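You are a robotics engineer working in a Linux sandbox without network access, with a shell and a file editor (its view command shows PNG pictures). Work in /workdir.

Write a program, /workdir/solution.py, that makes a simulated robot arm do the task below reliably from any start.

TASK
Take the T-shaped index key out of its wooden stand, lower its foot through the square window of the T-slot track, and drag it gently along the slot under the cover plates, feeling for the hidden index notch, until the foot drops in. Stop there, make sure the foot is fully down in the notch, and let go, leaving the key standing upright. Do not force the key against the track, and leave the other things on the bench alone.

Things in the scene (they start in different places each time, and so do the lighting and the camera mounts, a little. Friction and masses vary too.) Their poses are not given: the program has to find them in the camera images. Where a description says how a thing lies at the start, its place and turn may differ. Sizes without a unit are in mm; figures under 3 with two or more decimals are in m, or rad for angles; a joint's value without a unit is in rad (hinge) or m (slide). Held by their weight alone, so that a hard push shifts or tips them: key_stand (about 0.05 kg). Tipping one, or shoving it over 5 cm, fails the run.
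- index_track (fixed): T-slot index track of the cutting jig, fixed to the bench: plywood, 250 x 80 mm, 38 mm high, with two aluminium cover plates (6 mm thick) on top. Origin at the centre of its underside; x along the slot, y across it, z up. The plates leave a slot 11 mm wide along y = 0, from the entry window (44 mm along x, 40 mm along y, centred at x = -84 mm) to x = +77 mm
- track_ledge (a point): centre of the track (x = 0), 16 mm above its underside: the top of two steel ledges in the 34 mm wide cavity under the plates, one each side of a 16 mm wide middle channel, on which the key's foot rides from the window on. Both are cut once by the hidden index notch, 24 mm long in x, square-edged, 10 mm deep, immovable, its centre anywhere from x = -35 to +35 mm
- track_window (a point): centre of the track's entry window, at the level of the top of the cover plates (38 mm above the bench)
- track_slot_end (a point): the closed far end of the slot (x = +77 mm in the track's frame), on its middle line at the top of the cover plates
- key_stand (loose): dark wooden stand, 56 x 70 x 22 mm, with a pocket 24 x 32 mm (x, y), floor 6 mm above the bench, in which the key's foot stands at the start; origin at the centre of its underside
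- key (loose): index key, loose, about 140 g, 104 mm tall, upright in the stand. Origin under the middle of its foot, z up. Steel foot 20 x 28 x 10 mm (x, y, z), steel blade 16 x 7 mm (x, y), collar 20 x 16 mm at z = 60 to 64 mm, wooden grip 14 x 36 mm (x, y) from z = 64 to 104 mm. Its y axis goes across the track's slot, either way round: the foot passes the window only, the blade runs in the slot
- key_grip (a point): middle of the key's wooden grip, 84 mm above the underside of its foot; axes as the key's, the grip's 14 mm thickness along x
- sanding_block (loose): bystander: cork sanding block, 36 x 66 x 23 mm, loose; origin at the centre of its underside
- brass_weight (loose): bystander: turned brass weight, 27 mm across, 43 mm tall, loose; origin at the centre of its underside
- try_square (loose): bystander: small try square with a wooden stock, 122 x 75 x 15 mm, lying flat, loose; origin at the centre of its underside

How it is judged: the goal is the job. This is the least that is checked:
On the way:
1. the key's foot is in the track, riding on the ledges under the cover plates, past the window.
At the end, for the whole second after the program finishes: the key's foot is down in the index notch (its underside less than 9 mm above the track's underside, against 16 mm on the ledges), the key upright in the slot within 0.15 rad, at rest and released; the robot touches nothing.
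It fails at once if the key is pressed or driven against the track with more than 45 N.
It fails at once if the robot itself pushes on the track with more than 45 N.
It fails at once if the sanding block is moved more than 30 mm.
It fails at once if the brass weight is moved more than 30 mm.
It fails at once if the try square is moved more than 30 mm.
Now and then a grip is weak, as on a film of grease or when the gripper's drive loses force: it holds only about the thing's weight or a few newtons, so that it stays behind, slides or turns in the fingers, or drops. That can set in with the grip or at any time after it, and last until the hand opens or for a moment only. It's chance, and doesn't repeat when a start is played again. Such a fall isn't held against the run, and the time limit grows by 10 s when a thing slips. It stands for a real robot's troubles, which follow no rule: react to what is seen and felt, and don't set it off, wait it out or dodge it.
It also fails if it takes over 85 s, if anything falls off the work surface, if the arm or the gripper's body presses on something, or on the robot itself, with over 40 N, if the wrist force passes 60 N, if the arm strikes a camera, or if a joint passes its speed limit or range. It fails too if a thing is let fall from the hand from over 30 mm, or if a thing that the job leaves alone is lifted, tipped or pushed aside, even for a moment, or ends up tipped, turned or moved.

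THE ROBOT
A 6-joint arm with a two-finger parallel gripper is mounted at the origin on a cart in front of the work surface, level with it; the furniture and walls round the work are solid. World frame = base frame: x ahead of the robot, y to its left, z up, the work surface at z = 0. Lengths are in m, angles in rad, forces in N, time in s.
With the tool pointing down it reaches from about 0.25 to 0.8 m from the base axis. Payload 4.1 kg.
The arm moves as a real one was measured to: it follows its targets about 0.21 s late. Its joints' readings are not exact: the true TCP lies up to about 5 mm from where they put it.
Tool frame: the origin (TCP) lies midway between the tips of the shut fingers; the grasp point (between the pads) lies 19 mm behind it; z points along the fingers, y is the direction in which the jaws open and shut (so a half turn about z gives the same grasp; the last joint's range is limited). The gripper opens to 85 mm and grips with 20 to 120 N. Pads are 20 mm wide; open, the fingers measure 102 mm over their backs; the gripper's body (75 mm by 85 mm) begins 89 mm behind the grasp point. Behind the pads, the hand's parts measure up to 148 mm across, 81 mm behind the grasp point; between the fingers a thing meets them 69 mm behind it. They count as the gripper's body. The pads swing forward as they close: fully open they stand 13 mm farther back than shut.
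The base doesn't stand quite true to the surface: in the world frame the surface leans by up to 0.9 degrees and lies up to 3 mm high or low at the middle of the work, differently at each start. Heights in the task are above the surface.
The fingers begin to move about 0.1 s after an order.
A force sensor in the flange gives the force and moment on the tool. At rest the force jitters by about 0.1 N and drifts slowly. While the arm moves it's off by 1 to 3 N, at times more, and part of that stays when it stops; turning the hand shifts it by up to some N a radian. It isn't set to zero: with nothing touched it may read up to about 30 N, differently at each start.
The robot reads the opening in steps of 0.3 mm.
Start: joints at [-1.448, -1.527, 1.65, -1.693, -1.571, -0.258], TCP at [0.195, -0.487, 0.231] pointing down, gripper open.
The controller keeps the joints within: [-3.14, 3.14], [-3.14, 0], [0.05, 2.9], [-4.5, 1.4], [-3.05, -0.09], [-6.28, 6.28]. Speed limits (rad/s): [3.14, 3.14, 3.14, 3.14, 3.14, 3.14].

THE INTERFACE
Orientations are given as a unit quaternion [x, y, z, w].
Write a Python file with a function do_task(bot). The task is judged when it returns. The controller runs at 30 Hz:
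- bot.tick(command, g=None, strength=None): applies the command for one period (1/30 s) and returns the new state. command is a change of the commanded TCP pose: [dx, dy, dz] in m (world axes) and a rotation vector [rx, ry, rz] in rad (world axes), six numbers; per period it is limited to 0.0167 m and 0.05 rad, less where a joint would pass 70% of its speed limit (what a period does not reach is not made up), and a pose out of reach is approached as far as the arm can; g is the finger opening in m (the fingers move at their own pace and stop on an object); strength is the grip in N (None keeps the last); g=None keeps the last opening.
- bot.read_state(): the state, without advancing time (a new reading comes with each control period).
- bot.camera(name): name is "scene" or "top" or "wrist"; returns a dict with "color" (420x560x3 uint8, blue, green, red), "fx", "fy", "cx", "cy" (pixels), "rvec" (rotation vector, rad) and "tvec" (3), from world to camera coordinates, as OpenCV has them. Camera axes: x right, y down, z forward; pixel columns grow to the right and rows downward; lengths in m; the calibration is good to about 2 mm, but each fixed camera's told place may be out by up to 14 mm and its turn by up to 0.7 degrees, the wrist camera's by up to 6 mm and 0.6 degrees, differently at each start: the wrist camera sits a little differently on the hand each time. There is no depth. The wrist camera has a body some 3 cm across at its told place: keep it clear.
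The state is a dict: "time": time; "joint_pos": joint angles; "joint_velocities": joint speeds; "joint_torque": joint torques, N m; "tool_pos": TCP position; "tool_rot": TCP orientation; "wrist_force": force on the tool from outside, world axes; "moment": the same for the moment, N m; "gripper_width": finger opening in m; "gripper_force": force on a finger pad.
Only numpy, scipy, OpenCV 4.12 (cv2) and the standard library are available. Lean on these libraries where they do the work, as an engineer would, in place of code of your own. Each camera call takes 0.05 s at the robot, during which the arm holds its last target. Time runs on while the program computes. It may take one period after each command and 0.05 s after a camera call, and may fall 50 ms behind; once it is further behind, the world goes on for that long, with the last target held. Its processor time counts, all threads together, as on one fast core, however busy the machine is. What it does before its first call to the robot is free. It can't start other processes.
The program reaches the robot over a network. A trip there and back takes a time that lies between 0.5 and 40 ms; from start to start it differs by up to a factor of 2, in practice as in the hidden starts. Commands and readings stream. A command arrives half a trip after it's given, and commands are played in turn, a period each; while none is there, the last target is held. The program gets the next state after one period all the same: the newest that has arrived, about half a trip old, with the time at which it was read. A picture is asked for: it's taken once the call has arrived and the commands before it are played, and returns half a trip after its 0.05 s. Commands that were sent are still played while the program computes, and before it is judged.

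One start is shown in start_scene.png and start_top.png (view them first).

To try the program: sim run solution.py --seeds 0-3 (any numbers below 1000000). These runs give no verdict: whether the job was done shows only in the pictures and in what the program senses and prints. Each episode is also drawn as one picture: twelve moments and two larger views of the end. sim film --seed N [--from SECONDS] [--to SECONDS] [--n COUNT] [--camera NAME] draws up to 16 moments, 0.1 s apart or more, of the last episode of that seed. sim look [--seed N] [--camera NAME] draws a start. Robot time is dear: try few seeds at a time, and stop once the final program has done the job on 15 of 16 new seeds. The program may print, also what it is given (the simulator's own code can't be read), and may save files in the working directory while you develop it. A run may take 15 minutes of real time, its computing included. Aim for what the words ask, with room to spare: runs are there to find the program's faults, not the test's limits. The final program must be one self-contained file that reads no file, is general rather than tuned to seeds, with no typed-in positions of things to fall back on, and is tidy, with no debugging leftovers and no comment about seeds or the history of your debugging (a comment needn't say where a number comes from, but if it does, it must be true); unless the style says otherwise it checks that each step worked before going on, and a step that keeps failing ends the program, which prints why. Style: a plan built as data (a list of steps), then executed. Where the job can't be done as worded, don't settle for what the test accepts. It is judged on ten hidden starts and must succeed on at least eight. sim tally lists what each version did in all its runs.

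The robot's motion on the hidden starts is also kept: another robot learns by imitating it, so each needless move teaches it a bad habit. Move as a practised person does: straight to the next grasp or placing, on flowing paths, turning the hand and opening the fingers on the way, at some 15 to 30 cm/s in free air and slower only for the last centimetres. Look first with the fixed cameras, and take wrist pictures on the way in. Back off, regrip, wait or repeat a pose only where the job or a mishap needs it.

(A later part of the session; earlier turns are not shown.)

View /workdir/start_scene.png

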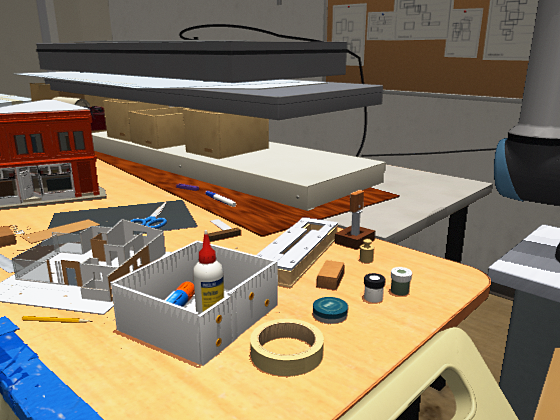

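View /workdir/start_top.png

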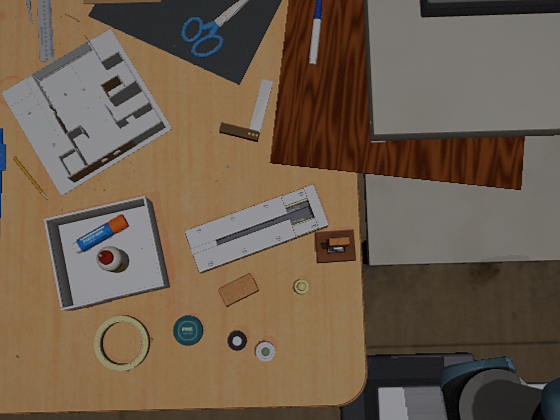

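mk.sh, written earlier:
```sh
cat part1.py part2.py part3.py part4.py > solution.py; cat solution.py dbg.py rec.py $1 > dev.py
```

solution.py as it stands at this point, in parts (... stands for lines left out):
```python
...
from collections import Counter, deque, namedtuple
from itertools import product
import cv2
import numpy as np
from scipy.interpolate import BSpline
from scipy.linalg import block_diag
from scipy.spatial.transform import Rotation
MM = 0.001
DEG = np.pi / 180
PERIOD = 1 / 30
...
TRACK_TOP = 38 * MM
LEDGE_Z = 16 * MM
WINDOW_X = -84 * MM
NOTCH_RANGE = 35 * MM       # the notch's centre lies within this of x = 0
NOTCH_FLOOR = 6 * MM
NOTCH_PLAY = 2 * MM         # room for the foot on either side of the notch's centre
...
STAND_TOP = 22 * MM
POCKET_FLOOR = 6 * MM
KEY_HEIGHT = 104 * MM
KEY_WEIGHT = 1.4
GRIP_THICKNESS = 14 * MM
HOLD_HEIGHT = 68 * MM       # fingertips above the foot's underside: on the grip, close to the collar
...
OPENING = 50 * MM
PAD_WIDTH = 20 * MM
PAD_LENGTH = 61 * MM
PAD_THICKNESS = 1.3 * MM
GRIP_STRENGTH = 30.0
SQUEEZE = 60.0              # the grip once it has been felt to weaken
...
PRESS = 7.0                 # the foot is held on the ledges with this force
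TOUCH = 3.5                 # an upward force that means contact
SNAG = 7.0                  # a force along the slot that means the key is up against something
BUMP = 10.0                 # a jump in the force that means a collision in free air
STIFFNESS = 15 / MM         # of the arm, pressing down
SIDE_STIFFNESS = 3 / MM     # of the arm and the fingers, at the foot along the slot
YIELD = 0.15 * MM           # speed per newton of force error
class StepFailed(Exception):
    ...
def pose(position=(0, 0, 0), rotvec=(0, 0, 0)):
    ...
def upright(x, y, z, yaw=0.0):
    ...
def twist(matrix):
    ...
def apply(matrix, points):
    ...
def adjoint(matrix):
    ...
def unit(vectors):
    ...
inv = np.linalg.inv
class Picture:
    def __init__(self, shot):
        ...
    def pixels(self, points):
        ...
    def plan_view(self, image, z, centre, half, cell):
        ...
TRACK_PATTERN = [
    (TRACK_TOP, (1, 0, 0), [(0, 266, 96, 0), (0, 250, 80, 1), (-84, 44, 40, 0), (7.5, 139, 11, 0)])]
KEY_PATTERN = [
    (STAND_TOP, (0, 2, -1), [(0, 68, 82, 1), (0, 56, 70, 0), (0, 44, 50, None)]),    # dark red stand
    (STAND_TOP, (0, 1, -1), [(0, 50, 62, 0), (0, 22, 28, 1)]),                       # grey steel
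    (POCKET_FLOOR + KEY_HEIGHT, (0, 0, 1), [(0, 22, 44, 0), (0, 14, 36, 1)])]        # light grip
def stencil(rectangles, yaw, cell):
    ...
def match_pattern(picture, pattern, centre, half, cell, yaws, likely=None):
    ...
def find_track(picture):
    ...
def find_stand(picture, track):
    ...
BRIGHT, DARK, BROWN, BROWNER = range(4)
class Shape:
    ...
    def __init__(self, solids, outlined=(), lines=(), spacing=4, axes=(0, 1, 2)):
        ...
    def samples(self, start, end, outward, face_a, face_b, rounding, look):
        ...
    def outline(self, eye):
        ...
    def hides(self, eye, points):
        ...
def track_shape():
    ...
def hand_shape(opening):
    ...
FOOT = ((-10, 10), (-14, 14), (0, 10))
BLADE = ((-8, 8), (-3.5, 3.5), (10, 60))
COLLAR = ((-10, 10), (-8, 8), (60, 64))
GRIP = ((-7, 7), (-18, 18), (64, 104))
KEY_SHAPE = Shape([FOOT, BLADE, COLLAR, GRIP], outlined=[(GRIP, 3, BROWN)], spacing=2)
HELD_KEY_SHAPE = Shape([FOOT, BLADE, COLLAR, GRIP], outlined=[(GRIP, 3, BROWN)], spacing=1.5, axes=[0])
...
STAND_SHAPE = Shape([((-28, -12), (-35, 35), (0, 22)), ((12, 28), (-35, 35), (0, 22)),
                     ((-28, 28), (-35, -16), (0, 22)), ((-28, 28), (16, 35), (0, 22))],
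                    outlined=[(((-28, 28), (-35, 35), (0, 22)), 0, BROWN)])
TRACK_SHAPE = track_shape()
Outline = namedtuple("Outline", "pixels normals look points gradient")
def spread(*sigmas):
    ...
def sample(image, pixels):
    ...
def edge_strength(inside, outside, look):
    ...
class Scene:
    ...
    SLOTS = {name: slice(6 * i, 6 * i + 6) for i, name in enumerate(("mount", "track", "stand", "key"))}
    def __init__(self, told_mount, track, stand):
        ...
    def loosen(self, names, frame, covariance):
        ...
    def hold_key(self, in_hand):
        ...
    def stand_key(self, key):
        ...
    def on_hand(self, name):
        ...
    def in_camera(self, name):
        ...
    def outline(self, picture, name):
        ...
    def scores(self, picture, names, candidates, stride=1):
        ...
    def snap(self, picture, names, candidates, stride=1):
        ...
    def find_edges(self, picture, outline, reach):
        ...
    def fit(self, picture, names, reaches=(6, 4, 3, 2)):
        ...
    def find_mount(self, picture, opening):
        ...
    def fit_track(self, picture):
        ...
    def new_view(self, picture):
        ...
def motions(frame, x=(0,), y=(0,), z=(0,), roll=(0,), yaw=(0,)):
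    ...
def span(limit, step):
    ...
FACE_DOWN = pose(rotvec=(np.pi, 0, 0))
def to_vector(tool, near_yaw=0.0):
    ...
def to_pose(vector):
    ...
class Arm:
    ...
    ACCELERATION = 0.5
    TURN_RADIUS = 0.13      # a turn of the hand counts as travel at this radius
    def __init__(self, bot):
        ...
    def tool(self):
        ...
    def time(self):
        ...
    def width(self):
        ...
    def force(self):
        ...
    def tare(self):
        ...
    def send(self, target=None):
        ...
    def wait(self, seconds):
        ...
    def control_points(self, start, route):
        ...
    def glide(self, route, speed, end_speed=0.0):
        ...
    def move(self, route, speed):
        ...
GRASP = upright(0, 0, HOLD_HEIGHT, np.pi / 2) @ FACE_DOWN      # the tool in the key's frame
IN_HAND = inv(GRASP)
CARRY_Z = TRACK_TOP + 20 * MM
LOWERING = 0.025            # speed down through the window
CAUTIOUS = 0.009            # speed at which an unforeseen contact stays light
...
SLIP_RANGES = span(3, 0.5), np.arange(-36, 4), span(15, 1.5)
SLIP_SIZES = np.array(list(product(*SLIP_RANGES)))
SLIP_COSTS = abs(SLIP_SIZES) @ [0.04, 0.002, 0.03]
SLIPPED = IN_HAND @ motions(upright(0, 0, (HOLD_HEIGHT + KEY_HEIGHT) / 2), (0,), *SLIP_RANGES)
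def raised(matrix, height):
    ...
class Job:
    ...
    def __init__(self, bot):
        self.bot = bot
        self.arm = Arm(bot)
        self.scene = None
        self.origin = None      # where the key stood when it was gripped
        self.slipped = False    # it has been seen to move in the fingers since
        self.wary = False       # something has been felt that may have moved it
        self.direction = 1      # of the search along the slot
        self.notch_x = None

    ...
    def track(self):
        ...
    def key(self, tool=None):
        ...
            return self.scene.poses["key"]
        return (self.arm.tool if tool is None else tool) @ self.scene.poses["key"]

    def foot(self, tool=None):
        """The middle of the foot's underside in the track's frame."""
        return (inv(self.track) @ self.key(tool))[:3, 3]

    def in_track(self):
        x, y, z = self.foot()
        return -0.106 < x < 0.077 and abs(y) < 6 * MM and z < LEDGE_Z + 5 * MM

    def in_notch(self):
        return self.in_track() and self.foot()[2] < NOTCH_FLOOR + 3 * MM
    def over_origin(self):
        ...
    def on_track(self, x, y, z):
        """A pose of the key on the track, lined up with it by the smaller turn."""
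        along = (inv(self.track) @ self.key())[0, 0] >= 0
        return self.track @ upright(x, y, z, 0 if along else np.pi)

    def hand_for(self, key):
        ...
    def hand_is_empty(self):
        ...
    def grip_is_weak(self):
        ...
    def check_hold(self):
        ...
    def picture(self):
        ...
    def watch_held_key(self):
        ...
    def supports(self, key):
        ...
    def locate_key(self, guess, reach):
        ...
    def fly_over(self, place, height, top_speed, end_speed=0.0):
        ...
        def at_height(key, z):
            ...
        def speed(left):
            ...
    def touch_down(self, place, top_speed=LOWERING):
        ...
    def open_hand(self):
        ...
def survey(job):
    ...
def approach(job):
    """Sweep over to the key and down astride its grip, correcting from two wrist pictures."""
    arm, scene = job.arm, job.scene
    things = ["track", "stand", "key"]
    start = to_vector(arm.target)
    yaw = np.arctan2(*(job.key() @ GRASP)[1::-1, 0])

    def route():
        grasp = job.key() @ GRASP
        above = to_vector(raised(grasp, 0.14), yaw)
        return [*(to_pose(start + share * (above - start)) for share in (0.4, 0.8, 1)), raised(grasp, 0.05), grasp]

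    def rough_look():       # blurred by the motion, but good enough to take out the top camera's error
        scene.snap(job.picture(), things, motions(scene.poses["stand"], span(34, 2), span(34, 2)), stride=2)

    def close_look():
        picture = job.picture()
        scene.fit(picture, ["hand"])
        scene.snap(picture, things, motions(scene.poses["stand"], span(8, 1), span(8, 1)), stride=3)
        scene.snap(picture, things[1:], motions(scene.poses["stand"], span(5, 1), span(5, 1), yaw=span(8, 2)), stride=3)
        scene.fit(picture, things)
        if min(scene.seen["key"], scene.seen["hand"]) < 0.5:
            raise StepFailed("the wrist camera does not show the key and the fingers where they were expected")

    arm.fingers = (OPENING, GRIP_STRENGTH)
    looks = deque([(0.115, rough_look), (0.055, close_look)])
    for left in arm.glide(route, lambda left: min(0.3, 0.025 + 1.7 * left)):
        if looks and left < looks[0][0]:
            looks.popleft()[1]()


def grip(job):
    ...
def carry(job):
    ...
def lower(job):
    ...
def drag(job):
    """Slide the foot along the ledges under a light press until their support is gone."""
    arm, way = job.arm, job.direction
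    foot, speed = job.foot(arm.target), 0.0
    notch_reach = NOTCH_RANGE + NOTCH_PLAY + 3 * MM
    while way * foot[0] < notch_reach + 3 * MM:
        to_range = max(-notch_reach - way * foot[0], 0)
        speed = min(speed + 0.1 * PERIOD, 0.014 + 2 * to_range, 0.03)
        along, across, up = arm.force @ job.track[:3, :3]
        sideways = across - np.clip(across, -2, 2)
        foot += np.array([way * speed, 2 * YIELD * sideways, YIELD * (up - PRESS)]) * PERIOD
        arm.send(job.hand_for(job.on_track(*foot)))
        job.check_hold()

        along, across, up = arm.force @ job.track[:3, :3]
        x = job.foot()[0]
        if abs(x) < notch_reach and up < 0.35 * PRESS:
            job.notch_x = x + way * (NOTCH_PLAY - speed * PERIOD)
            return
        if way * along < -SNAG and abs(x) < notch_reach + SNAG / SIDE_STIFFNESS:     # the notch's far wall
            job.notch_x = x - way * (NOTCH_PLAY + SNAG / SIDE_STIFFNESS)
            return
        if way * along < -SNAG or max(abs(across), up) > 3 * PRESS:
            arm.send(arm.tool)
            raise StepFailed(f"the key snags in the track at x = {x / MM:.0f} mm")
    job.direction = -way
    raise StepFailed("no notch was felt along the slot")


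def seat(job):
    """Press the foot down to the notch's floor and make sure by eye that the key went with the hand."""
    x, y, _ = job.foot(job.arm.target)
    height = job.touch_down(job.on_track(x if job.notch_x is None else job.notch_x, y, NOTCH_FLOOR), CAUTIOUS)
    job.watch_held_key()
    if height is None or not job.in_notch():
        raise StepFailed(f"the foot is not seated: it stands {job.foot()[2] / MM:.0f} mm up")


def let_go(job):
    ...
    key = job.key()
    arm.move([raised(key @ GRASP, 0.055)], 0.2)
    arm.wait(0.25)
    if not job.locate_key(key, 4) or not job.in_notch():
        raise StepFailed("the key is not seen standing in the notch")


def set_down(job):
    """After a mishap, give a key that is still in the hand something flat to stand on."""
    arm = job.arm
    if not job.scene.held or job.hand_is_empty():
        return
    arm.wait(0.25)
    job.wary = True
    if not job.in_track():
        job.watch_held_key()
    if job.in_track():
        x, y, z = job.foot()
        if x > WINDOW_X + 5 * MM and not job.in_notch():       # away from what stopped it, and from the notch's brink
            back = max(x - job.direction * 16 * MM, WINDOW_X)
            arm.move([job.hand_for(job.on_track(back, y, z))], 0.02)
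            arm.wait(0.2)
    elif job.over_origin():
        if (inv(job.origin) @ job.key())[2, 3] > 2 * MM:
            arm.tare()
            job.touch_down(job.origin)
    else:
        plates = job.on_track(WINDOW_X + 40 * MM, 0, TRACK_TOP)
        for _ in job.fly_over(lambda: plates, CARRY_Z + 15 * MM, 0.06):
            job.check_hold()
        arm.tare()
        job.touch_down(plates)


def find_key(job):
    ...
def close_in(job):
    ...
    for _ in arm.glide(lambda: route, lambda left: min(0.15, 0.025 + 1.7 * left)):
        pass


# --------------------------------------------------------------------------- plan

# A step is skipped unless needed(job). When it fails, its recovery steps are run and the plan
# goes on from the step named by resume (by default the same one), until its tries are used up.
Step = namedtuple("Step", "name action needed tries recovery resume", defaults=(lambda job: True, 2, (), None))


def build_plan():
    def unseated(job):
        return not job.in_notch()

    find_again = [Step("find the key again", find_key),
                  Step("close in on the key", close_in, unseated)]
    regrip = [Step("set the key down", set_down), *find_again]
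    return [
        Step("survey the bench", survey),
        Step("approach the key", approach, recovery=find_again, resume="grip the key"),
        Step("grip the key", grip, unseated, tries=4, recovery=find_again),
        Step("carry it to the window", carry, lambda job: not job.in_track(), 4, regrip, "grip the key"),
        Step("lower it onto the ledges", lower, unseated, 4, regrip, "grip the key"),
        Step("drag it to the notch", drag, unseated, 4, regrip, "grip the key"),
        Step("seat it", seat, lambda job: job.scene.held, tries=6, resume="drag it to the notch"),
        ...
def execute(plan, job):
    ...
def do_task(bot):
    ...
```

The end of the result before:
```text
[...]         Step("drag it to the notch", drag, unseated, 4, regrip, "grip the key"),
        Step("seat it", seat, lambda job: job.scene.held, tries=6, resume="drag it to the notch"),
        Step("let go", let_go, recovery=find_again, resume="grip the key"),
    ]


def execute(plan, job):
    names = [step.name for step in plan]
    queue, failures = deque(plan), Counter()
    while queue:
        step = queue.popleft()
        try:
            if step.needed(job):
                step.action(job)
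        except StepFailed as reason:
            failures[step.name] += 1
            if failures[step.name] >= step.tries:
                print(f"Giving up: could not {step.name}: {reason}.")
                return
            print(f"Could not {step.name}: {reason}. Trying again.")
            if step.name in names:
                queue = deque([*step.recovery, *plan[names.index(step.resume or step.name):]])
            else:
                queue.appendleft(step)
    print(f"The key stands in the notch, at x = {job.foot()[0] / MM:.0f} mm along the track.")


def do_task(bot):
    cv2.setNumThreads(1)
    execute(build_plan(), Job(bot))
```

```bash
cd /workdir; python3 - <<'E'
s=open('part4.py').read()
s=s.replace("along = (inv(self.track) @ self.key())[0, 0] >= 0","along = (inv(self.track) @ self.key(self.arm.target))[0, 0] >= 0")
s=s.replace('''    x, y, _ = job.foot(job.arm.target)
    height = job.touch_down(job.on_track(x if job.notch_x is None else job.notch_x, y, NOTCH_FLOOR), CAUTIOUS)
    job.watch_held_key()
    if height is None or not job.in_notch():''','''    y = job.foot(job.arm.target)[1]
    job.touch_down(job.on_track(job.notch_x, y, NOTCH_FLOOR), CAUTIOUS)
    job.watch_held_key()
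    if not job.in_notch():''')
s=s.replace('seat, lambda job: job.scene.held, tries=6','seat, unseated, tries=6')
s=s.replace('''    arm, way = job.arm, job.direction
''','''    arm, way = job.arm, job.direction
    if job.slipped:
        raise StepFailed("the key has shifted in the fingers")
''')
s=s.replace('''        along, across, up = arm.force @ job.track[:3, :3]
        sideways''','''        _, across, up = job.contact()
        sideways''').replace("along, across, up = arm.force @ job.track[:3, :3]","along, across, up = job.contact()")
s=s.replace('''    def in_track(self):''','''    def contact(self):
        """The force on the key along the slot, across it and upward."""
        return self.arm.force @ self.track[:3, :3]

    def in_track(self):''')
s=s.replace('''        x, y, z = job.foot()
        if x > WINDOW_X + 5 * MM and not job.in_notch():       # away from what stopped it, and from the notch's brink
            back = max(x - job.direction * 16 * MM, WINDOW_X)
            arm.move([job.hand_for(job.on_track(back, y, z))], 0.02)
            arm.wait(0.2)
''','''        back_off(job)
''')
s=s.replace('''def set_down(job):''','''def back_off(job):
    """Draw the key back from whatever stopped it in the slot, and from the brink of the notch."""
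    x, y, z = job.foot()
    if x < WINDOW_X + 5 * MM or job.in_notch():
        return
    back = job.hand_for(job.on_track(max(x - job.direction * 16 * MM, WINDOW_X), y, z))
    for _ in job.arm.glide(lambda: [back], lambda left: 0.012):
        if job.direction * job.contact()[0] > SNAG:
            break
    job.arm.wait(0.2)


def set_down(job):''')
s=s.replace('''        if looks and left < looks[0][0]:
            looks.popleft()[1]()''','''        if looks and left < looks[0][0]:
            _, look = looks.popleft()
            look()''')
s=s.replace('''    yaw = np.arctan2(*(job.key() @ GRASP)[1::-1, 0])
''','''    yaw = to_vector(job.key() @ GRASP)[5]
''')
s=s.replace("self.wary = False       # something has been felt that may have moved it","self.wary = False       # something has happened that may have moved it")
s=s.replace("        self.notch_x = None\n","        self.notch_x = None     # where the notch was felt\n")
s=s.replace('''        scene.snap(picture, things[1:], motions(scene.poses["stand"], span(5, 1), span(5, 1), yaw=span(8, 2)), stride=3)
''','''        nudges = motions(scene.poses["stand"], span(5, 1), span(5, 1), yaw=span(8, 2))
        scene.snap(picture, ["stand", "key"], nudges, stride=3)
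''')
s=s.replace("# goes on from the step named by resume (by default the same one), until its tries are used up.","# goes on from the step named by resume (by default the same one), until its tries are used up.\n# A recovery step that fails is simply tried again.")
open('part4.py','w').write(s)
E
sh mk.sh; cat > t14.py <<'E'
exec(open('rp.py').read())
import os
fs=sorted(glob.glob('data/r_*'),key=os.path.getmtime)[7:]
for f in fs:
    D=pickle.load(open(f,'rb'));S=[n for n in D['notes'] if n[0]=='step'];L=D['log'];r=[]
    for a,b in zip(S,S[1:]):
        F=np.array([l[2]['wrist_force'] for l in L[a[2]:b[2]]]).reshape(-1,3)-a[4]
        if a[1].startswith('lower') and len(F)>30: r.append('air %.1f'%F[:-8,2].max())
        if a[1].startswith('drag') and len(F)>60: r.append('ride %.1f'%F[45:-8,2].min())
        if a[1].startswith('seat') and len(F)>30: r.append('free %.1f'%F[4:-10,2].max())
    print(f[5:],*r)
p=np.array([l[2]['tool_pos'] for l in L]);t=np.array([l[2]['time'] for l in L])
v=np.linalg.norm(np.diff(p,axis=0),axis=1)/np.maximum(np.diff(t),1e-3)
print((v[:270:2]*1000).round().astype(int))
E
python3 t14.py; sed -n '60,420p' solution.py; awk 'length>120' solution.py
```

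```text
r_70_19212.pkl air 1.1 ride 5.9 free 0.4
r_62_19288.pkl air 1.0 ride 5.7 free 0.2
r_39_19291.pkl air 0.2 ride 5.2 free 0.0
r_90_19291.pkl air 1.3 ride 6.3 free 1.0
r_109_19297.pkl air 0.8 ride 5.2 free 0.2
r_82_19319.pkl air 1.0 ride 5.8 free 0.8
r_180_19321.pkl air 1.0 ride 6.2 free 0.6
r_77_19325.pkl air 0.9 ride 5.9 free 0.9
r_29_19334.pkl
r_29_19531.pkl air 1.1 ride 5.4 free 0.1
r_61_19579.pkl air 1.1 ride 5.9 free 0.7
r_155_19615.pkl air 0.1 ride 5.2 free 0.2
r_93_19643.pkl
r_58_19672.pkl air 1.1
r_93_19807.pkl ride 5.5 free 0.5
r_188_19835.pkl air 1.0 ride 6.1 free 0.6
r_22_19863.pkl air 0.1 ride 5.5 free -0.5
r_15_19896.pkl air 0.5 ride 5.4 free 0.1
r_78_19928.pkl
r_93_20012.pkl ride 5.9 free 0.8
r_78_20044.pkl air 0.9 ride 6.1 free -0.3
r_40_20064.pkl air 1.2 ride 5.9 free 3.0
r_149_20087.pkl air 0.4 ride 5.4 free -0.1
r_130_20089.pkl air 0.1 ride 4.7 free 0.4
r_104_20090.pkl air 0.3 ride 3.6 free 0.4
r_35_20090.pkl air 1.3 ride 4.6 free 0.5
r_62_20106.pkl air 0.9 ride 5.0 free 0.3
r_35_20169.pkl air 1.1 ride 5.3 free 0.1
r_104_20170.pkl air 0.8 ride 4.6 free 0.6
[  0   3  14  35  57  86 115 144 175 207 234 254 266 271 275 277 278 279 279 278 279 279 278 279 279 278 278 278 277 278 278 277 278 278 277 278 278 277 278 278 278 279
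 279 278 279 274 192 149 154 162 163 149  99  99 109 108  99  90  80  71  63  55  49  44  38  22   9   3   2   1   7   0   0   1   6  24  48  91  84  98 111 110 116 121
 125 130 131  97  74  76  76  72  65  58  51  45  38  32  19  17  20  22  23  24  25  25  25  24  23  21  19  18  16  14  13  12  10   9   8   8   7   6   5   5   5   4
   4   4   4   4   4   3   2   2   1]

def pose(position=(0, 0, 0), rotvec=(0, 0, 0)):
    matrix = np.eye(4)
    matrix[:3, :3] = Rotation.from_rotvec(rotvec).as_matrix()
    matrix[:3, 3] = position
    return matrix


def upright(x, y, z, yaw=0.0):
    return pose((x, y, z), (0, 0, yaw))


def twist(matrix):
    """Position and rotation vector of a pose."""
    return np.r_[matrix[:3, 3], Rotation.from_matrix(matrix[:3, :3]).as_rotvec()]


def apply(matrix, points):
    return points @ matrix[:3, :3].T + matrix[:3, 3]


def adjoint(matrix):
    """Carries a small motion from a pose's own frame into the frame it is given in."""
    turn = matrix[:3, :3]
    return np.block([[turn, np.cross(matrix[:3, 3], turn.T).T], [np.zeros((3, 3)), turn]])


def unit(vectors):
    return vectors / np.linalg.norm(vectors, axis=-1, keepdims=True)


inv = np.linalg.inv


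class Picture:
    def __init__(self, shot):
        self.color = shot["color"].astype(np.float32)
        self.log = cv2.log(self.color + 10)
        self.lens = np.array([[shot["fx"], 0, shot["cx"]], [0, shot["fy"], shot["cy"]], [0, 0, 1]])
        self.pose = inv(pose(np.ravel(shot["tvec"]), np.ravel(shot["rvec"])))

    def pixels(self, points):
        """Pixel positions of points given in camera coordinates."""
        return points[..., :2] / points[..., 2:] * np.diag(self.lens)[:2] + self.lens[:2, 2]

    def plan_view(self, image, z, centre, half, cell):
        """A square of the level plane at height z, as if seen from straight above."""
        size = int(2 * half / cell) + 1
        grid = np.array([[cell, 0, centre[0] - half], [0, cell, centre[1] - half], [0, 0, z], [0, 0, 1]])
        return cv2.warpPerspective(image, self.lens @ inv(self.pose)[:3] @ grid, (size, size),
                                   flags=cv2.INTER_LINEAR | cv2.WARP_INVERSE_MAP,
                                   borderMode=cv2.BORDER_REPLICATE)


# --------------------------------------------------------------------------- rough search from above

# A pattern is a list of layers. Each has a height, a mix of the log colours (blue, green, red)
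# and rectangles painted over each other, the surroundings first: centre x, length x, length y
# (in mm) and the value expected there, or None for any.
TRACK_PATTERN = [
    (TRACK_TOP, (1, 0, 0), [(0, 266, 96, 0), (0, 250, 80, 1), (-84, 44, 40, 0), (7.5, 139, 11, 0)])]
KEY_PATTERN = [
    (STAND_TOP, (0, 2, -1), [(0, 68, 82, 1), (0, 56, 70, 0), (0, 44, 50, None)]),    # dark red stand
    (STAND_TOP, (0, 1, -1), [(0, 50, 62, 0), (0, 22, 28, 1)]),                       # grey steel
    (POCKET_FLOOR + KEY_HEIGHT, (0, 0, 1), [(0, 22, 44, 0), (0, 14, 36, 1)])]        # light grip


def stencil(rectangles, yaw, cell):
    """A layer's zero-mean template at one turn, and the area that it covers."""
    step = cell / MM
    radius = int(np.hypot(*rectangles[0][1:3]) / 2 / step) + 1
    rows, columns = np.mgrid[-radius:radius + 1, -radius:radius + 1].astype(np.float32) * step
    x = columns * np.cos(yaw) + rows * np.sin(yaw)
    y = rows * np.cos(yaw) - columns * np.sin(yaw)
    shade, area = np.zeros((2, *x.shape), np.float32)
    for centre, length, width, value in rectangles:
        cover = (np.clip((length / 2 - abs(x - centre)) / step + 0.5, 0, 1)
                 * np.clip((width / 2 - abs(y)) / step + 0.5, 0, 1))
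        area += cover * ((value is not None) - area)
        shade += cover * ((value or 0) - shade)
    return shade - area * shade.sum() / area.sum(), area


def match_pattern(picture, pattern, centre, half, cell, yaws, likely=None):
    """Best normalised correlation of a pattern in a square of the bench: score, place, yaw."""
    views = [picture.plan_view(picture.log @ np.float32(mix), z, centre, half, cell) for z, mix, _ in pattern]
    weight = 1 if likely is None else picture.plan_view(likely, pattern[0][0], centre, half, cell)
    found = []
    for yaw in yaws:
        score = weight
        for view, (_, _, rectangles) in zip(views, pattern):
            shade, area = stencil(rectangles, yaw, cell)
            spread = cv2.filter2D(view * view, -1, area) - cv2.filter2D(view, -1, area) ** 2 / area.sum()
            spread = np.maximum(spread, 0) + 0.005 * area.sum()
            score = score * np.maximum(cv2.filter2D(view, -1, shade), 0) / np.sqrt(spread * (shade ** 2).sum())
        _, best, _, at = cv2.minMaxLoc(score)
        found.append((best ** (1 / len(pattern)), centre + np.array(at) * cell - half, yaw))
    return max(found, key=lambda match: match[0])


def find_track(picture):
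    """The bright cover plates with their dark window and slot, anywhere in the picture."""
    eye, axis = picture.pose[:3, 3], picture.pose[:3, 2]
    middle = (eye - axis * eye[2] / axis[2])[:2]
    half = eye[2] * picture.lens[1, 2] / picture.lens[1, 1]
    _, place, yaw = match_pattern(picture, TRACK_PATTERN, middle, half, 6 * MM, np.arange(0, 360, 8) * DEG)
    score, place, yaw = match_pattern(picture, TRACK_PATTERN, place, 0.15, 2 * MM, yaw + np.arange(-5, 6) * DEG)
    if score < 0.55:
        raise StepFailed("the track is not to be seen in the top picture")
    return upright(*place, 0, yaw)


def find_stand(picture, track):
    """The stand with the key in it, somewhere round the track."""
    brown = cv2.blur(np.float32(picture.log[..., 2] - picture.log[..., 1] > 0.15), (25, 25))
    _, place, yaw = match_pattern(picture, KEY_PATTERN, track[:2, 3], 0.27, 3 * MM, np.arange(0, 180, 12) * DEG,
                                  np.minimum(brown / 0.75, 1) ** 4)
    score, place, yaw = match_pattern(picture, KEY_PATTERN, place, 0.06, 1.5 * MM, yaw + np.arange(-10, 11, 2) * DEG)
    if score < 0.3:
        raise StepFailed("the key and its stand are not to be seen in the top picture")
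    return upright(*place, 0, yaw)


# --------------------------------------------------------------------------- shapes

# What a thing looks like just inside an edge: brighter or darker than beyond it, brown, or browner.
BRIGHT, DARK, BROWN, BROWNER = range(4)


class Shape:
    """A thing's solid boxes, which hide what is behind them, and sample points on its edges.

    Outlined boxes come with their rounding and look, lines with their outward direction and look.
    All are given in mm. Of a box, only the edges that run along the given axes are used.
    """

    def __init__(self, solids, outlined=(), lines=(), spacing=4, axes=(0, 1, 2)):
        self.spacing = spacing
        self.boxes = np.array(solids, float) * MM
        rows = []
        for start, end, outward, look in lines:
            rows += self.samples(start, end, outward, np.zeros(3), np.zeros(3), 0, look)
        for box, rounding, look in outlined:
            core = np.array(box, float) + [rounding, -rounding]
            for axis, i, j in product(axes, (0, 1), (0, 1)):
                a, b = (axis + 1) % 3, (axis + 2) % 3
                ends = core.copy()
                ends[a], ends[b] = core[a, i], core[b, j]
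                face_a, face_b = np.eye(3)[a] * (2 * i - 1), np.eye(3)[b] * (2 * j - 1)
                rows += self.samples(*ends.T, face_a + face_b, face_a, face_b, rounding, look)
        (self.points, self.along, self.outward, self.face_a, self.face_b,
         self.rounding, self.look) = map(np.array, zip(*rows))

    def samples(self, start, end, outward, face_a, face_b, rounding, look):
        run = np.subtract(end, start)
        count = max(1, round(np.linalg.norm(run) / self.spacing))
        return [((start + run * (i + 0.5) / count) * MM, unit(run), outward, face_a, face_b, rounding * MM, look)
                for i in range(count)]

    def outline(self, eye):
        """Points, edge directions, outward directions and looks of the outline seen from eye."""
        sight = eye - self.points
        keep = np.sum(sight * self.face_a, 1) * np.sum(sight * self.face_b, 1) <= 0
        normal = unit(np.cross(sight[keep], self.along[keep]))
        normal *= np.sign(np.sum(normal * self.outward[keep], 1))[:, None]
        return self.points[keep] + normal * self.rounding[keep, None], self.along[keep], normal, self.look[keep]

    def hides(self, eye, points):
        """Which points lie behind the thing as seen from eye."""
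        crossings = (self.boxes[None] - eye[:, None]) / (points - eye + 1e-12)[:, None, :, None]
        enter = np.minimum(crossings[..., 0], crossings[..., 1]).max(2)
        leave = np.maximum(crossings[..., 0], crossings[..., 1]).min(2)
        return np.any((enter < leave) & (enter > 0) & (enter < 0.98), 1)


def track_shape():
    top, lines, plates = 38, [], [((-125, -106), (-40, 40), (0, 38)), ((77, 125), (-40, 40), (0, 38))]
    for side in (-1, 1):
        lines += [((-61, 40 * side, top), (124, 40 * side, top), (0, side, 0), BRIGHT),
                  ((-124, 40 * side, top), (-107, 40 * side, top), (0, side, 0), BRIGHT),
                  ((-61, 5.5 * side, top), (76, 5.5 * side, top), (0, -side, 0), BRIGHT),
                  ((-62, 7 * side, top), (-62, 17 * side, top), (-1, 0, 0), BRIGHT)]
        plates += [((-62, 77), sorted((5.5 * side, 40 * side)), (32, 38)),
                   ((-106, 77), sorted((20 * side, 40 * side)), (0, 38))]
    lines += [((-125, -39, top), (-125, 39, top), (-1, 0, 0), BRIGHT),
              ((-106, -16, top), (-106, 16, top), (1, 0, 0), BRIGHT),
              ((125, -39, top), (125, 39, top), (1, 0, 0), BRIGHT),
              ((77, -4, top), (77, 4, top), (-1, 0, 0), BRIGHT)]
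    return Shape(plates, lines=lines)


def hand_shape(opening):
    """The fingers, and the outlines of their black pads, in the tool frame."""
    gap, half = opening / 2 / MM, PAD_WIDTH / 2 / MM
    tip = -13 * (gap / 42.5) ** 2.5         # the pads swing back as they open
    solids, pads = [], []
    for side in (-1, 1):
        face = gap * side
        solids += [((-half - 1, half + 1), sorted((face, face + 9 * side)), (-70, 1)),
                   ((-20, 20), sorted((face + 4 * side, 75 * side)), (-110, -45))]
        pad = ((-half, half), sorted((face, face + side * PAD_THICKNESS / MM)), (tip - PAD_LENGTH / MM, tip))
        pads.append((pad, 0, DARK))
    return Shape(solids, outlined=pads)


FOOT = ((-10, 10), (-14, 14), (0, 10))
BLADE = ((-8, 8), (-3.5, 3.5), (10, 60))
COLLAR = ((-10, 10), (-8, 8), (60, 64))
GRIP = ((-7, 7), (-18, 18), (64, 104))
KEY_SHAPE = Shape([FOOT, BLADE, COLLAR, GRIP], outlined=[(GRIP, 3, BROWN)], spacing=2)
HELD_KEY_SHAPE = Shape([FOOT, BLADE, COLLAR, GRIP], outlined=[(GRIP, 3, BROWN)], spacing=1.5, axes=[0])
HELD_KEY_SHAPE.look[HELD_KEY_SHAPE.outward[:, 1] > 0] = BROWNER     # the near end is seen against the steel
STAND_SHAPE = Shape([((-28, -12), (-35, 35), (0, 22)), ((12, 28), (-35, 35), (0, 22)),
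                     ((-28, 28), (-35, -16), (0, 22)), ((-28, 28), (16, 35), (0, 22))],
                    outlined=[(((-28, 28), (-35, 35), (0, 22)), 0, BROWN)])
TRACK_SHAPE = track_shape()


# --------------------------------------------------------------------------- wrist camera

Outline = namedtuple("Outline", "pixels normals look points gradient")


def spread(*sigmas):
    """Covariance of a pose from its three position errors in mm and three angle errors in degrees."""
    return np.diag((np.array(sigmas) * np.repeat([MM, DEG], 3)) ** 2)


def sample(image, pixels):
    return cv2.remap(image, np.float32(pixels), None, cv2.INTER_LINEAR, borderMode=cv2.BORDER_REPLICATE)


def edge_strength(inside, outside, look):
    """How much the log colours on the two sides of an edge are like a thing's edge: 0 to 1.

    A change of hue counts for more than one of brightness, which a shadow makes as well.
    """
    blue, green, red = np.moveaxis(outside - inside, -1, 0)
    size = 0.5 * green ** 2 + 4 * (red - green) ** 2 + 2 * (blue - green) ** 2
    fits = np.choose(look, [blue < 0, blue > 0, inside[..., 2] - inside[..., 0] > 0.3, blue - red > 0.15])
    return fits * size / (size + 0.25 ** 2)


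class Scene:
    """Kalman filter over the poses of the track, the stand, the key and the wrist camera's mount.

    It is fed by the edges in wrist pictures. The mount, and the key while it is held, are poses
    in the tool frame; the others are in the world. The finger pads tie the camera to the hand.
    """

    SLOTS = {name: slice(6 * i, 6 * i + 6) for i, name in enumerate(("mount", "track", "stand", "key"))}

    def __init__(self, told_mount, track, stand):
        self.told_mount = told_mount
        self.poses = {"mount": told_mount, "hand": np.eye(4), "track": track, "stand": stand,
                      "key": stand @ upright(0, 0, POCKET_FLOOR)}
        self.shapes = {"track": TRACK_SHAPE, "stand": STAND_SHAPE, "key": KEY_SHAPE, "hand": hand_shape(OPENING)}
        self.held = False
        self.tool = None        # where the tool was for the last picture
        self.seen = {}          # the share of each thing's outline found in it
        self.covariance = block_diag(spread(3, 3, 3, 0.35, 0.35, 0.35), spread(3, 3, 0.2, 0.02, 0.02, 1),
                                     spread(0, 0, 0.2, 0.02, 0.02, 0), spread(1, 1, 0.2, 0.1, 0.1, 2))
        self.loosen(("stand", "key"), stand, spread(4, 4, 0, 0, 0, 5))
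        self.loosen(("track", "stand", "key"), track, spread(12, 12, 4, 0.5, 0.5, 1))

    def loosen(self, names, frame, covariance):
        """Allow for an unknown motion, given in frame, that the named things make together."""
        carry = np.zeros((len(self.covariance), 6))
        for name in names:
            carry[self.SLOTS[name]] = adjoint(inv(self.poses[name]) @ frame)
        self.covariance += carry @ covariance @ carry.T

    def hold_key(self, in_hand):
        self.poses["key"], self.held = in_hand, True
        self.shapes.update(key=HELD_KEY_SHAPE, hand=hand_shape(GRIP_THICKNESS))

    def stand_key(self, key):
        """Start the key's estimate afresh: it stands upright somewhere near this pose."""
        slot = self.SLOTS["key"]
        self.poses["key"], self.held = key, False
        self.shapes.update(key=KEY_SHAPE, hand=hand_shape(OPENING))
        self.covariance[slot], self.covariance[:, slot] = 0, 0
        self.covariance[slot, slot] = spread(3, 3, 0.7, 0.1, 0.1, 5)

    def on_hand(self, name):
        return name == "hand" or (name == "key" and self.held)

    def in_camera(self, name):
        camera = self.poses["mount"] if self.on_hand(name) else self.tool @ self.poses["mount"]
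        return inv(camera) @ self.poses[name]

    def outline(self, picture, name):
        """The visible part of a thing's outline, where the estimate puts it in the picture."""
        frame = self.in_camera(name)
        points, along, outward, look = self.shapes[name].outline(inv(frame)[:3, 3])
        points = apply(frame, points)
        pixels = picture.pixels(points)
        visible = np.all((pixels > 8) & (pixels < np.array(picture.color.shape[1::-1]) - 8), 1)
        if name != "hand":
            for other, shape in self.shapes.items():
                back = inv(self.in_camera(other))
                visible &= ~shape.hides(back[:3, 3], apply(back, points))
        points, pixels = points[visible], pixels[visible]
        along, outward = along[visible] @ frame[:3, :3].T, outward[visible] @ frame[:3, :3].T
        normals = unit(picture.pixels(points + MM * along) - pixels)[:, ::-1] * [1, -1]
        normals *= np.sign(np.sum(normals * (picture.pixels(points + MM * outward) - pixels), 1))[:, None]
        gradient = normals * np.diag(picture.lens)[:2] / points[:, 2:]
        gradient = np.c_[gradient, -np.sum(gradient * points[:, :2], 1) / points[:, 2]]
        return Outline(pixels, normals, look[visible], points, gradient)

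    def scores(self, picture, names, candidates, stride=1):
        """How well the things' outlines lie on edges after each of some motions in their parent frame."""
        parts = [self.outline(picture, name) for name in names]
        _, normals, look, points, _ = (np.concatenate(column)[::stride] for column in zip(*parts))
        if not len(points):
            return np.zeros(len(candidates))
        camera = self.poses[names[0]] @ inv(self.in_camera(names[0]))
        moves = np.float32(inv(camera) @ candidates @ camera)
        pixels = picture.pixels(np.float32(points) @ moves[:, :3, :3].transpose(0, 2, 1) + moves[:, None, :3, 3])
        inside, outside = (sample(picture.log, pixels + side * 1.5 * normals) for side in (-1, 1))
        return edge_strength(inside, outside, look).mean(1)

    def snap(self, picture, names, candidates, stride=1):
        """Move the things by the best of the candidate motions; returns its score."""
        scores = self.scores(picture, names, candidates, stride)
        for name in names:
            self.poses[name] = candidates[np.argmax(scores)] @ self.poses[name]
        return scores.max()

    def find_edges(self, picture, outline, reach):
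        """Distance in pixels from each outline point to the nearest good edge, and its strength."""
        steps = np.arange(-reach - 1, reach + 1.1, 0.5)
        lines = outline.pixels[:, None] + steps[:, None] * outline.normals[:, None]
        aside = 2 * outline.normals[:, None, ::-1] * [1, -1]
        profile = sum(sample(picture.color, lines + side * aside) for side in (-1, 0, 1)) / 3
        log = np.log(profile + 10)
        strength = edge_strength(log[:, :-4], log[:, 4:], outline.look[:, None])
        slope = np.linalg.norm((profile[:, 3:-1] - profile[:, 1:-3]) / (profile.max(1, keepdims=True) + 10), axis=2)
        steps, rows = steps[2:-2], np.arange(len(lines))
        best = np.argmax((strength * slope * np.exp(-(steps / reach) ** 2))[:, 1:-1], 1) + 1
        before, at, after = (slope[rows, best + k] for k in (-1, 0, 1))
        offset = np.clip((before - after) / np.minimum(2 * (before - 2 * at + after), -1e-6), -1, 1)
        return steps[best] + 0.5 * offset, strength[rows, best]

    def fit(self, picture, names, reaches=(6, 4, 3, 2)):
        """Iterated Kalman update that draws the named things' outlines onto the picture's edges."""
        prior = dict(self.poses)
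        prior_information = inv(self.covariance)
        for reach in reaches:
            drift = np.concatenate([twist(inv(prior[name]) @ self.poses[name]) for name in self.SLOTS])
            information, pull = prior_information.copy(), -prior_information @ drift
            for name in names:
                outline = self.outline(picture, name)
                if not len(outline.points):
                    self.seen[name] = 0.0
                    continue
                miss, strength = self.find_edges(picture, outline, reach)
                motion = np.c_[outline.gradient, np.cross(outline.points, outline.gradient)]
                jacobian = np.zeros((len(miss), len(drift)))
                jacobian[:, self.SLOTS["mount"]] = -motion
                if name in self.SLOTS:
```

```bash
cd /workdir; python3 - <<'E'
s=open('part1.py').read()
s=s.replace("            spread = cv2.filter2D(view * view","            energy = cv2.filter2D(view * view").replace("spread = np.maximum(spread, 0)","energy = np.maximum(energy, 0)").replace("np.sqrt(spread * (shade","np.sqrt(energy * (shade")
s=s.replace("def track_shape():\n",'def track_shape():\n    """The top edges of the cover plates: round the outside, along the slot and across the window."""\n')
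s=s.replace("class Picture:\n",'class Picture:\n    """A camera\'s image, its log colours, its lens and its told pose in the world."""\n\n')
open('part1.py','w').write(s)
E
sh mk.sh; md5sum solution.py; sim run solution.py --seeds 100-107 | grep -v printed
```

```text
7b1152d483ef1ed60c136a7df7f09bce  solution.py
seed 100: ran (19.06 s, 0.44 s of it while the program computed)
  peaks (forces smoothed over 0.04 s; joint_speed as a share of its limit): {'wrist_N': 5.85, 'joint_speed': 0.44}
    The key stands in the notch, at x = 1 mm along the track.
seed 101: ran (17.17 s, 0.46 s of it while the program computed)
  peaks (forces smoothed over 0.04 s; joint_speed as a share of its limit): {'wrist_N': 6.12, 'joint_speed': 0.4}
    The key stands in the notch, at x = -27 mm along the track.
seed 102: ran (20.63 s, 0.47 s of it while the program computed)
  peaks (forces smoothed over 0.04 s; joint_speed as a share of its limit): {'wrist_N': 6.44, 'joint_speed': 0.38}
    The key stands in the notch, at x = 15 mm along the track.
seed 103: ran (20.85 s, 0.42 s of it while the program computed)
  peaks (forces smoothed over 0.04 s; joint_speed as a share of its limit): {'wrist_N': 7.04, 'joint_speed': 0.46}
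    The key stands in the notch, at x = 26 mm along the track.
seed 104: ran (21.93 s, 0.45 s of it while the program computed)
  peaks (forces smoothed over 0.04 s; joint_speed as a share of its limit): {'wrist_N': 7.91, 'joint_speed': 0.43}
    Could not carry it to the window: the grip does not hold the key. Trying again.
    The key stands in the notch, at x = 13 mm along the track.
seed 105: ran (20.2 s, 0.45 s of it while the program computed)
  peaks (forces smoothed over 0.04 s; joint_speed as a share of its limit): {'wrist_N': 7.07, 'joint_speed': 0.39}
    The key stands in the notch, at x = 11 mm along the track.
seed 106: ran (21.22 s, 0.44 s of it while the program computed)
  peaks (forces smoothed over 0.04 s; joint_speed as a share of its limit): {'wrist_N': 7.4, 'joint_speed': 0.45}
    The key stands in the notch, at x = 32 mm along the track.
seed 107: ran (18.93 s, 0.47 s of it while the program computed)
  peaks (forces smoothed over 0.04 s; joint_speed as a share of its limit): {'wrist_N': 6.8, 'joint_speed': 0.42}
    The key stands in the notch, at x = 0 mm along the track.
seed 100 drawn, picture: /workdir/pics/film_48_100.png
seed 101 drawn, picture: /workdir/pics/film_48_101.png
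seed 102 drawn, picture: /workdir/pics/film_48_102.png
seed 103 drawn, picture: /workdir/pics/film_48_103.png
seed 104 drawn, picture: /workdir/pics/film_48_104.png
seed 105 drawn, picture: /workdir/pics/film_48_105.png
seed 106 drawn, picture: /workdir/pics/film_48_106.png
seed 107 drawn, picture: /workdir/pics/film_48_107.png
8 run
```

```bash
cd /workdir; sim run solution.py --seeds 108-115 | grep -v -e printed -e drawn; python3 -c "
import cv2,glob,numpy as np
o=[]
for s in range(100,116):
    f=glob.glob(f'pics/film_*_{s}.png')
    if not f: continue
    im=cv2.resize(cv2.imread(f[0])[675:,:600],(480,360),interpolation=cv2.INTER_AREA);cv2.putText(im,str(s),(400,25),0,.8,(0,255,0),2);o.append(im)
o+=[o[0]*0]*(-len(o)%4)
cv2.imwrite('m.png',np.vstack([np.hstack(o[i:i+4]) for i in range(0,len(o),4)]))"
```

View /workdir/m.png

```text
seed 108: ran (19.99 s, 0.46 s of it while the program computed)
  peaks (forces smoothed over 0.04 s; joint_speed as a share of its limit): {'wrist_N': 7.35, 'joint_speed': 0.44}
    The key stands in the notch, at x = 17 mm along the track.
seed 109: ran (20.19 s, 0.55 s of it while the program computed)
  peaks (forces smoothed over 0.04 s; joint_speed as a share of its limit): {'wrist_N': 6.42, 'joint_speed': 0.31}
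    The key stands in the notch, at x = 15 mm along the track.
seed 110: ran (17.6 s, 0.5 s of it while the program computed)
  peaks (forces smoothed over 0.04 s; joint_speed as a share of its limit): {'wrist_N': 6.65, 'joint_speed': 0.42}
    The key stands in the notch, at x = -18 mm along the track.
seed 111: ran (19.02 s, 0.42 s of it while the program computed)
  peaks (forces smoothed over 0.04 s; joint_speed as a share of its limit): {'wrist_N': 6.62, 'joint_speed': 0.42}
    The key stands in the notch, at x = -5 mm along the track.
seed 112: ran (20.68 s, 0.43 s of it while the program computed)
  peaks (forces smoothed over 0.04 s; joint_speed as a share of its limit): {'wrist_N': 6.68, 'joint_speed': 0.48}
    The key stands in the notch, at x = 21 mm along the track.
seed 113: ran (19.24 s, 0.42 s of it while the program computed)
  peaks (forces smoothed over 0.04 s; joint_speed as a share of its limit): {'wrist_N': 7.44, 'joint_speed': 0.37}
    The key stands in the notch, at x = 3 mm along the track.
seed 114: ran (18.22 s, 0.46 s of it while the program computed)
  peaks (forces smoothed over 0.04 s; joint_speed as a share of its limit): {'wrist_N': 4.48, 'joint_speed': 0.41}
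    The key stands in the notch, at x = -10 mm along the track.
seed 115: ran (16.85 s, 0.65 s of it while the program computed)
  peaks (forces smoothed over 0.04 s; joint_speed as a share of its limit): {'wrist_N': 10.27, 'joint_speed': 0.42}
    The key stands in the notch, at x = -32 mm along the track.
8 run
```

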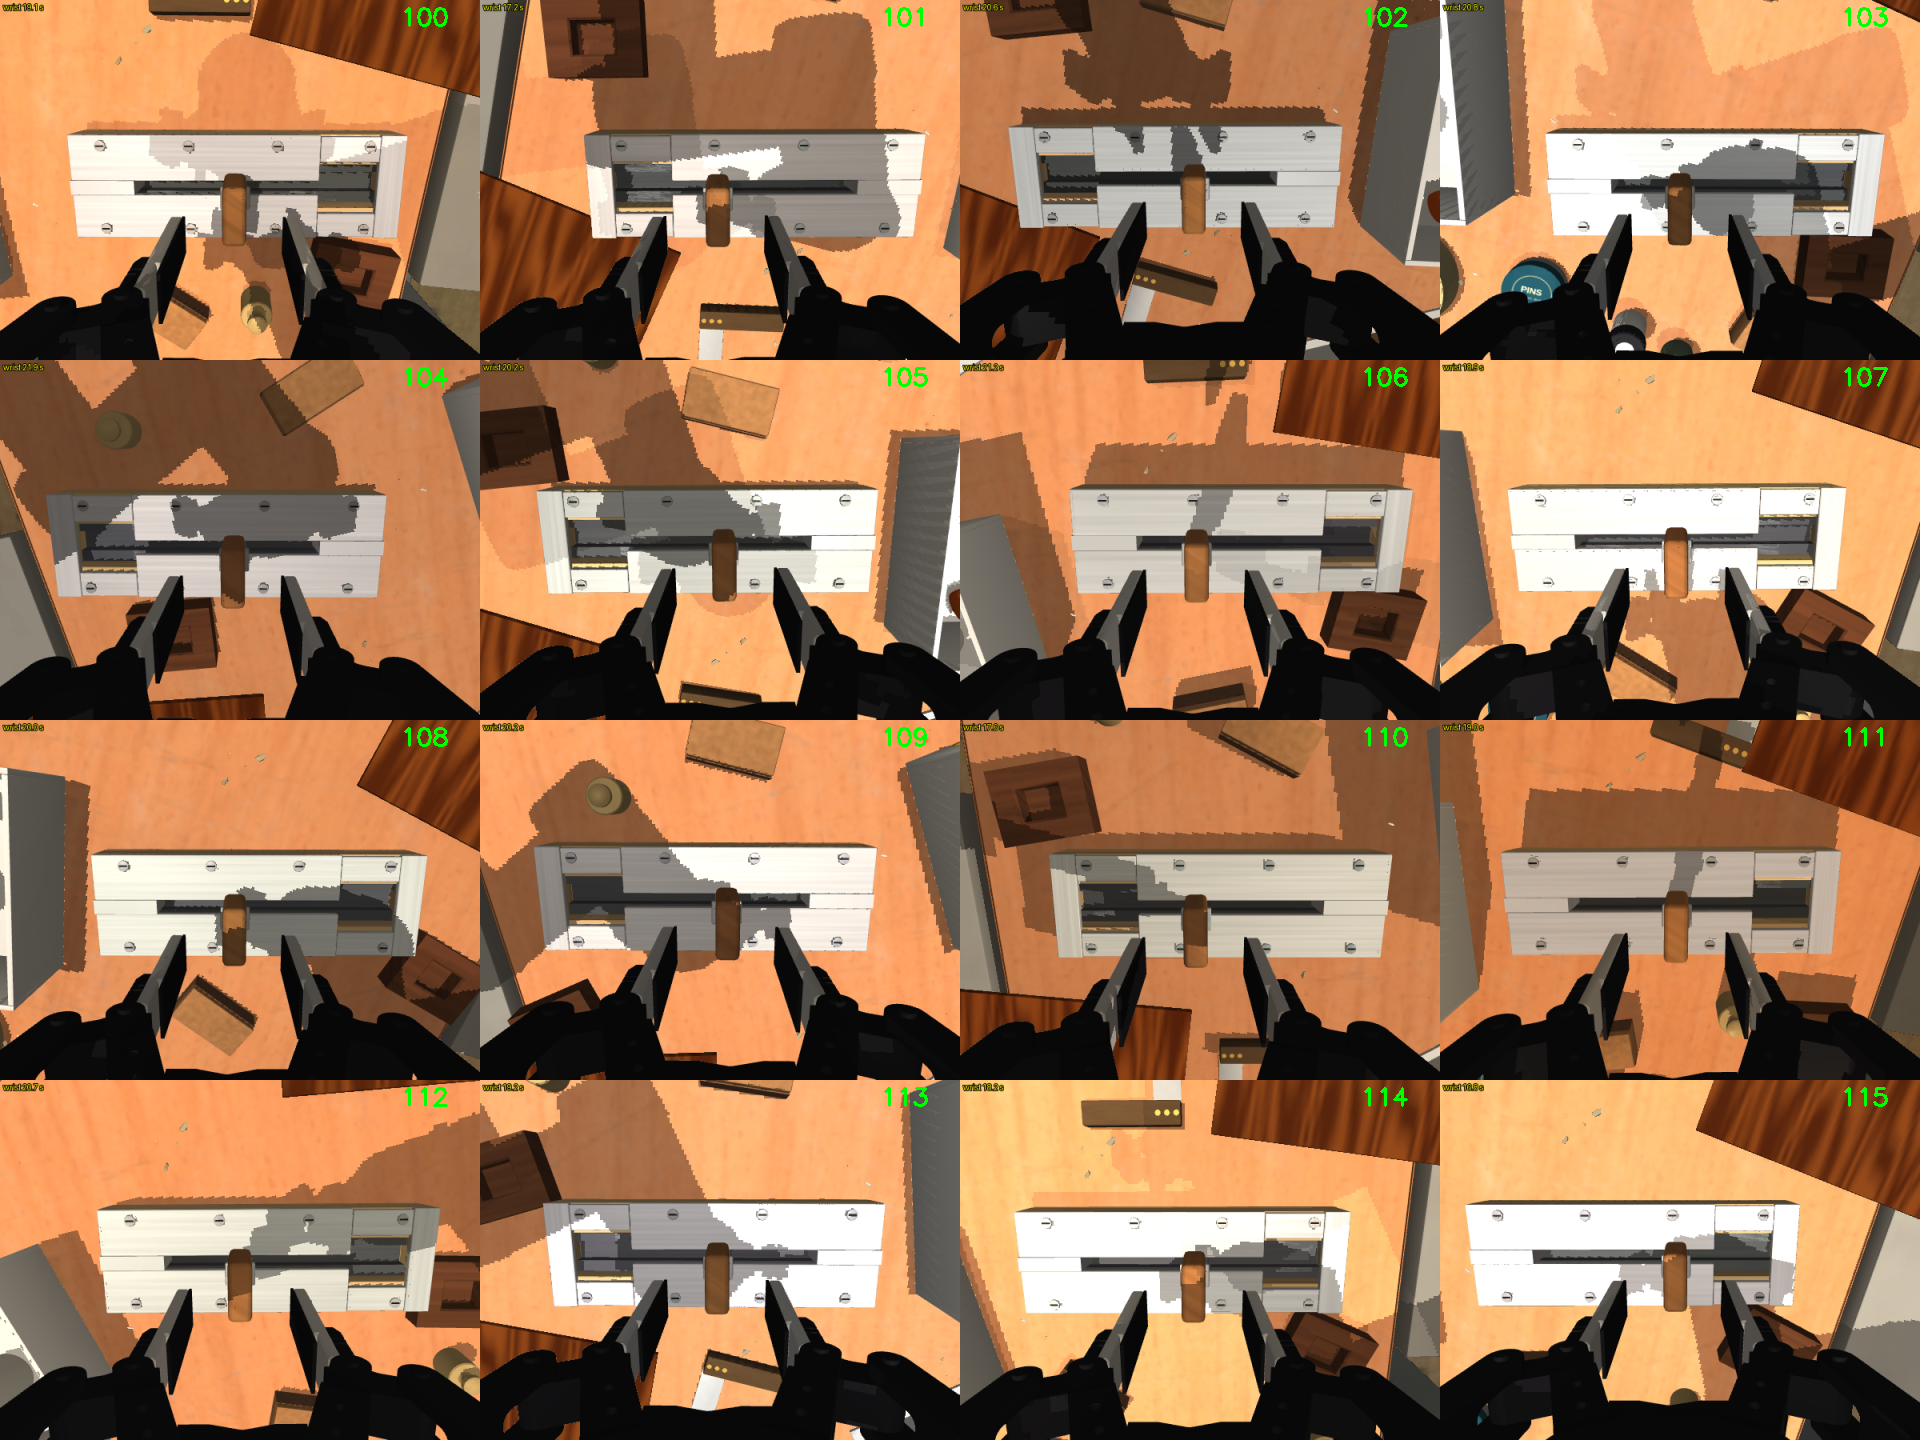

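```bash
cd /workdir; mkdir -p dev; mv part?.py probe?.py exp?.py t*.py v.py v2.py rp.py rec.py dbg.py dev.py coarse.py *.sh out.txt m.png z4*.png data looks dev/; rm -rf __pycache__; md5sum solution.py; grep -nEi "seed|pickle|open\(|debug" solution.py; grep -n "print(" solution.py; wc -l solution.py; sim tally | tail -5; ls
```

```text
7b1152d483ef1ed60c136a7df7f09bce  solution.py
1025:                print(f"Giving up: could not {step.name}: {reason}.")
1027:            print(f"Could not {step.name}: {reason}. Trying again.")
1032:    print(f"The key stands in the notch, at x = {job.foot()[0] / MM:.0f} mm along the track.")
1037 solution.py
version 18, dev_26.py: 1 runs, on seeds 26; peak wrist force 8 N, highest fall 0 mm, largest shift of a thing to be left alone 0 mm
version 19, dev_27.py: 1 runs, on seeds 27; peak wrist force 9 N, highest fall 0 mm, largest shift of a thing to be left alone 0 mm
version 20, dev.py: 5 runs, on seeds 28-32; peak wrist force 7 N, highest fall 0 mm, largest shift of a thing to be left alone 0 mm
version 21, dev.py: 2 runs, on seeds 29-30; peak wrist force 8 N, highest fall 0 mm, largest shift of a thing to be left alone 0 mm
version 22, solution.py as it stands: 16 runs, on seeds 100-115; peak wrist force 10 N, highest fall 0 mm, largest shift of a thing to be left alone 0 mm
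dev
pics
solution.py
start_scene.png
start_top.png
```

```bash
cd /workdir; md5sum solution.py; sim tally
```

```text
7b1152d483ef1ed60c136a7df7f09bce  solution.py
versions 1-10: 24 runs
version 11, dev_22.py: 1 runs, on seeds 22; peak wrist force 8 N, highest fall 0 mm, largest shift of a thing to be left alone 0 mm
version 12, dev_21.py: 1 runs, on seeds 21; peak wrist force 39 N, highest fall 3 mm, largest shift of a thing to be left alone 0 mm
version 13, dev_23.py: 1 runs, on seeds 23; peak wrist force 7 N, highest fall 0 mm, largest shift of a thing to be left alone 0 mm
version 14, dev_24.py: 1 runs, on seeds 24; peak wrist force 12 N, highest fall 0 mm, largest shift of a thing to be left alone 0 mm
version 15, dev_25.py: 1 runs, on seeds 25; peak wrist force 25 N, highest fall 0 mm, largest shift of a thing to be left alone 0 mm
version 16, dev_26.py: 1 runs, on seeds 26; peak wrist force 9 N, highest fall 10 mm, largest shift of a thing to be left alone 0 mm
version 17, dev_21.py: 1 runs, on seeds 21; peak wrist force 39 N, highest fall 15 mm, largest shift of a thing to be left alone 0 mm
version 18, dev_26.py: 1 runs, on seeds 26; peak wrist force 8 N, highest fall 0 mm, largest shift of a thing to be left alone 0 mm
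version 19, dev_27.py: 1 runs, on seeds 27; peak wrist force 9 N, highest fall 0 mm, largest shift of a thing to be left alone 0 mm
version 20, dev.py: 5 runs, on seeds 28-32; peak wrist force 7 N, highest fall 0 mm, largest shift of a thing to be left alone 0 mm
version 21, dev.py: 2 runs, on seeds 29-30; peak wrist force 8 N, highest fall 0 mm, largest shift of a thing to be left alone 0 mm
version 22, solution.py as it stands: 16 runs, on seeds 100-115; peak wrist force 10 N, highest fall 0 mm, largest shift of a thing to be left alone 0 mm
```

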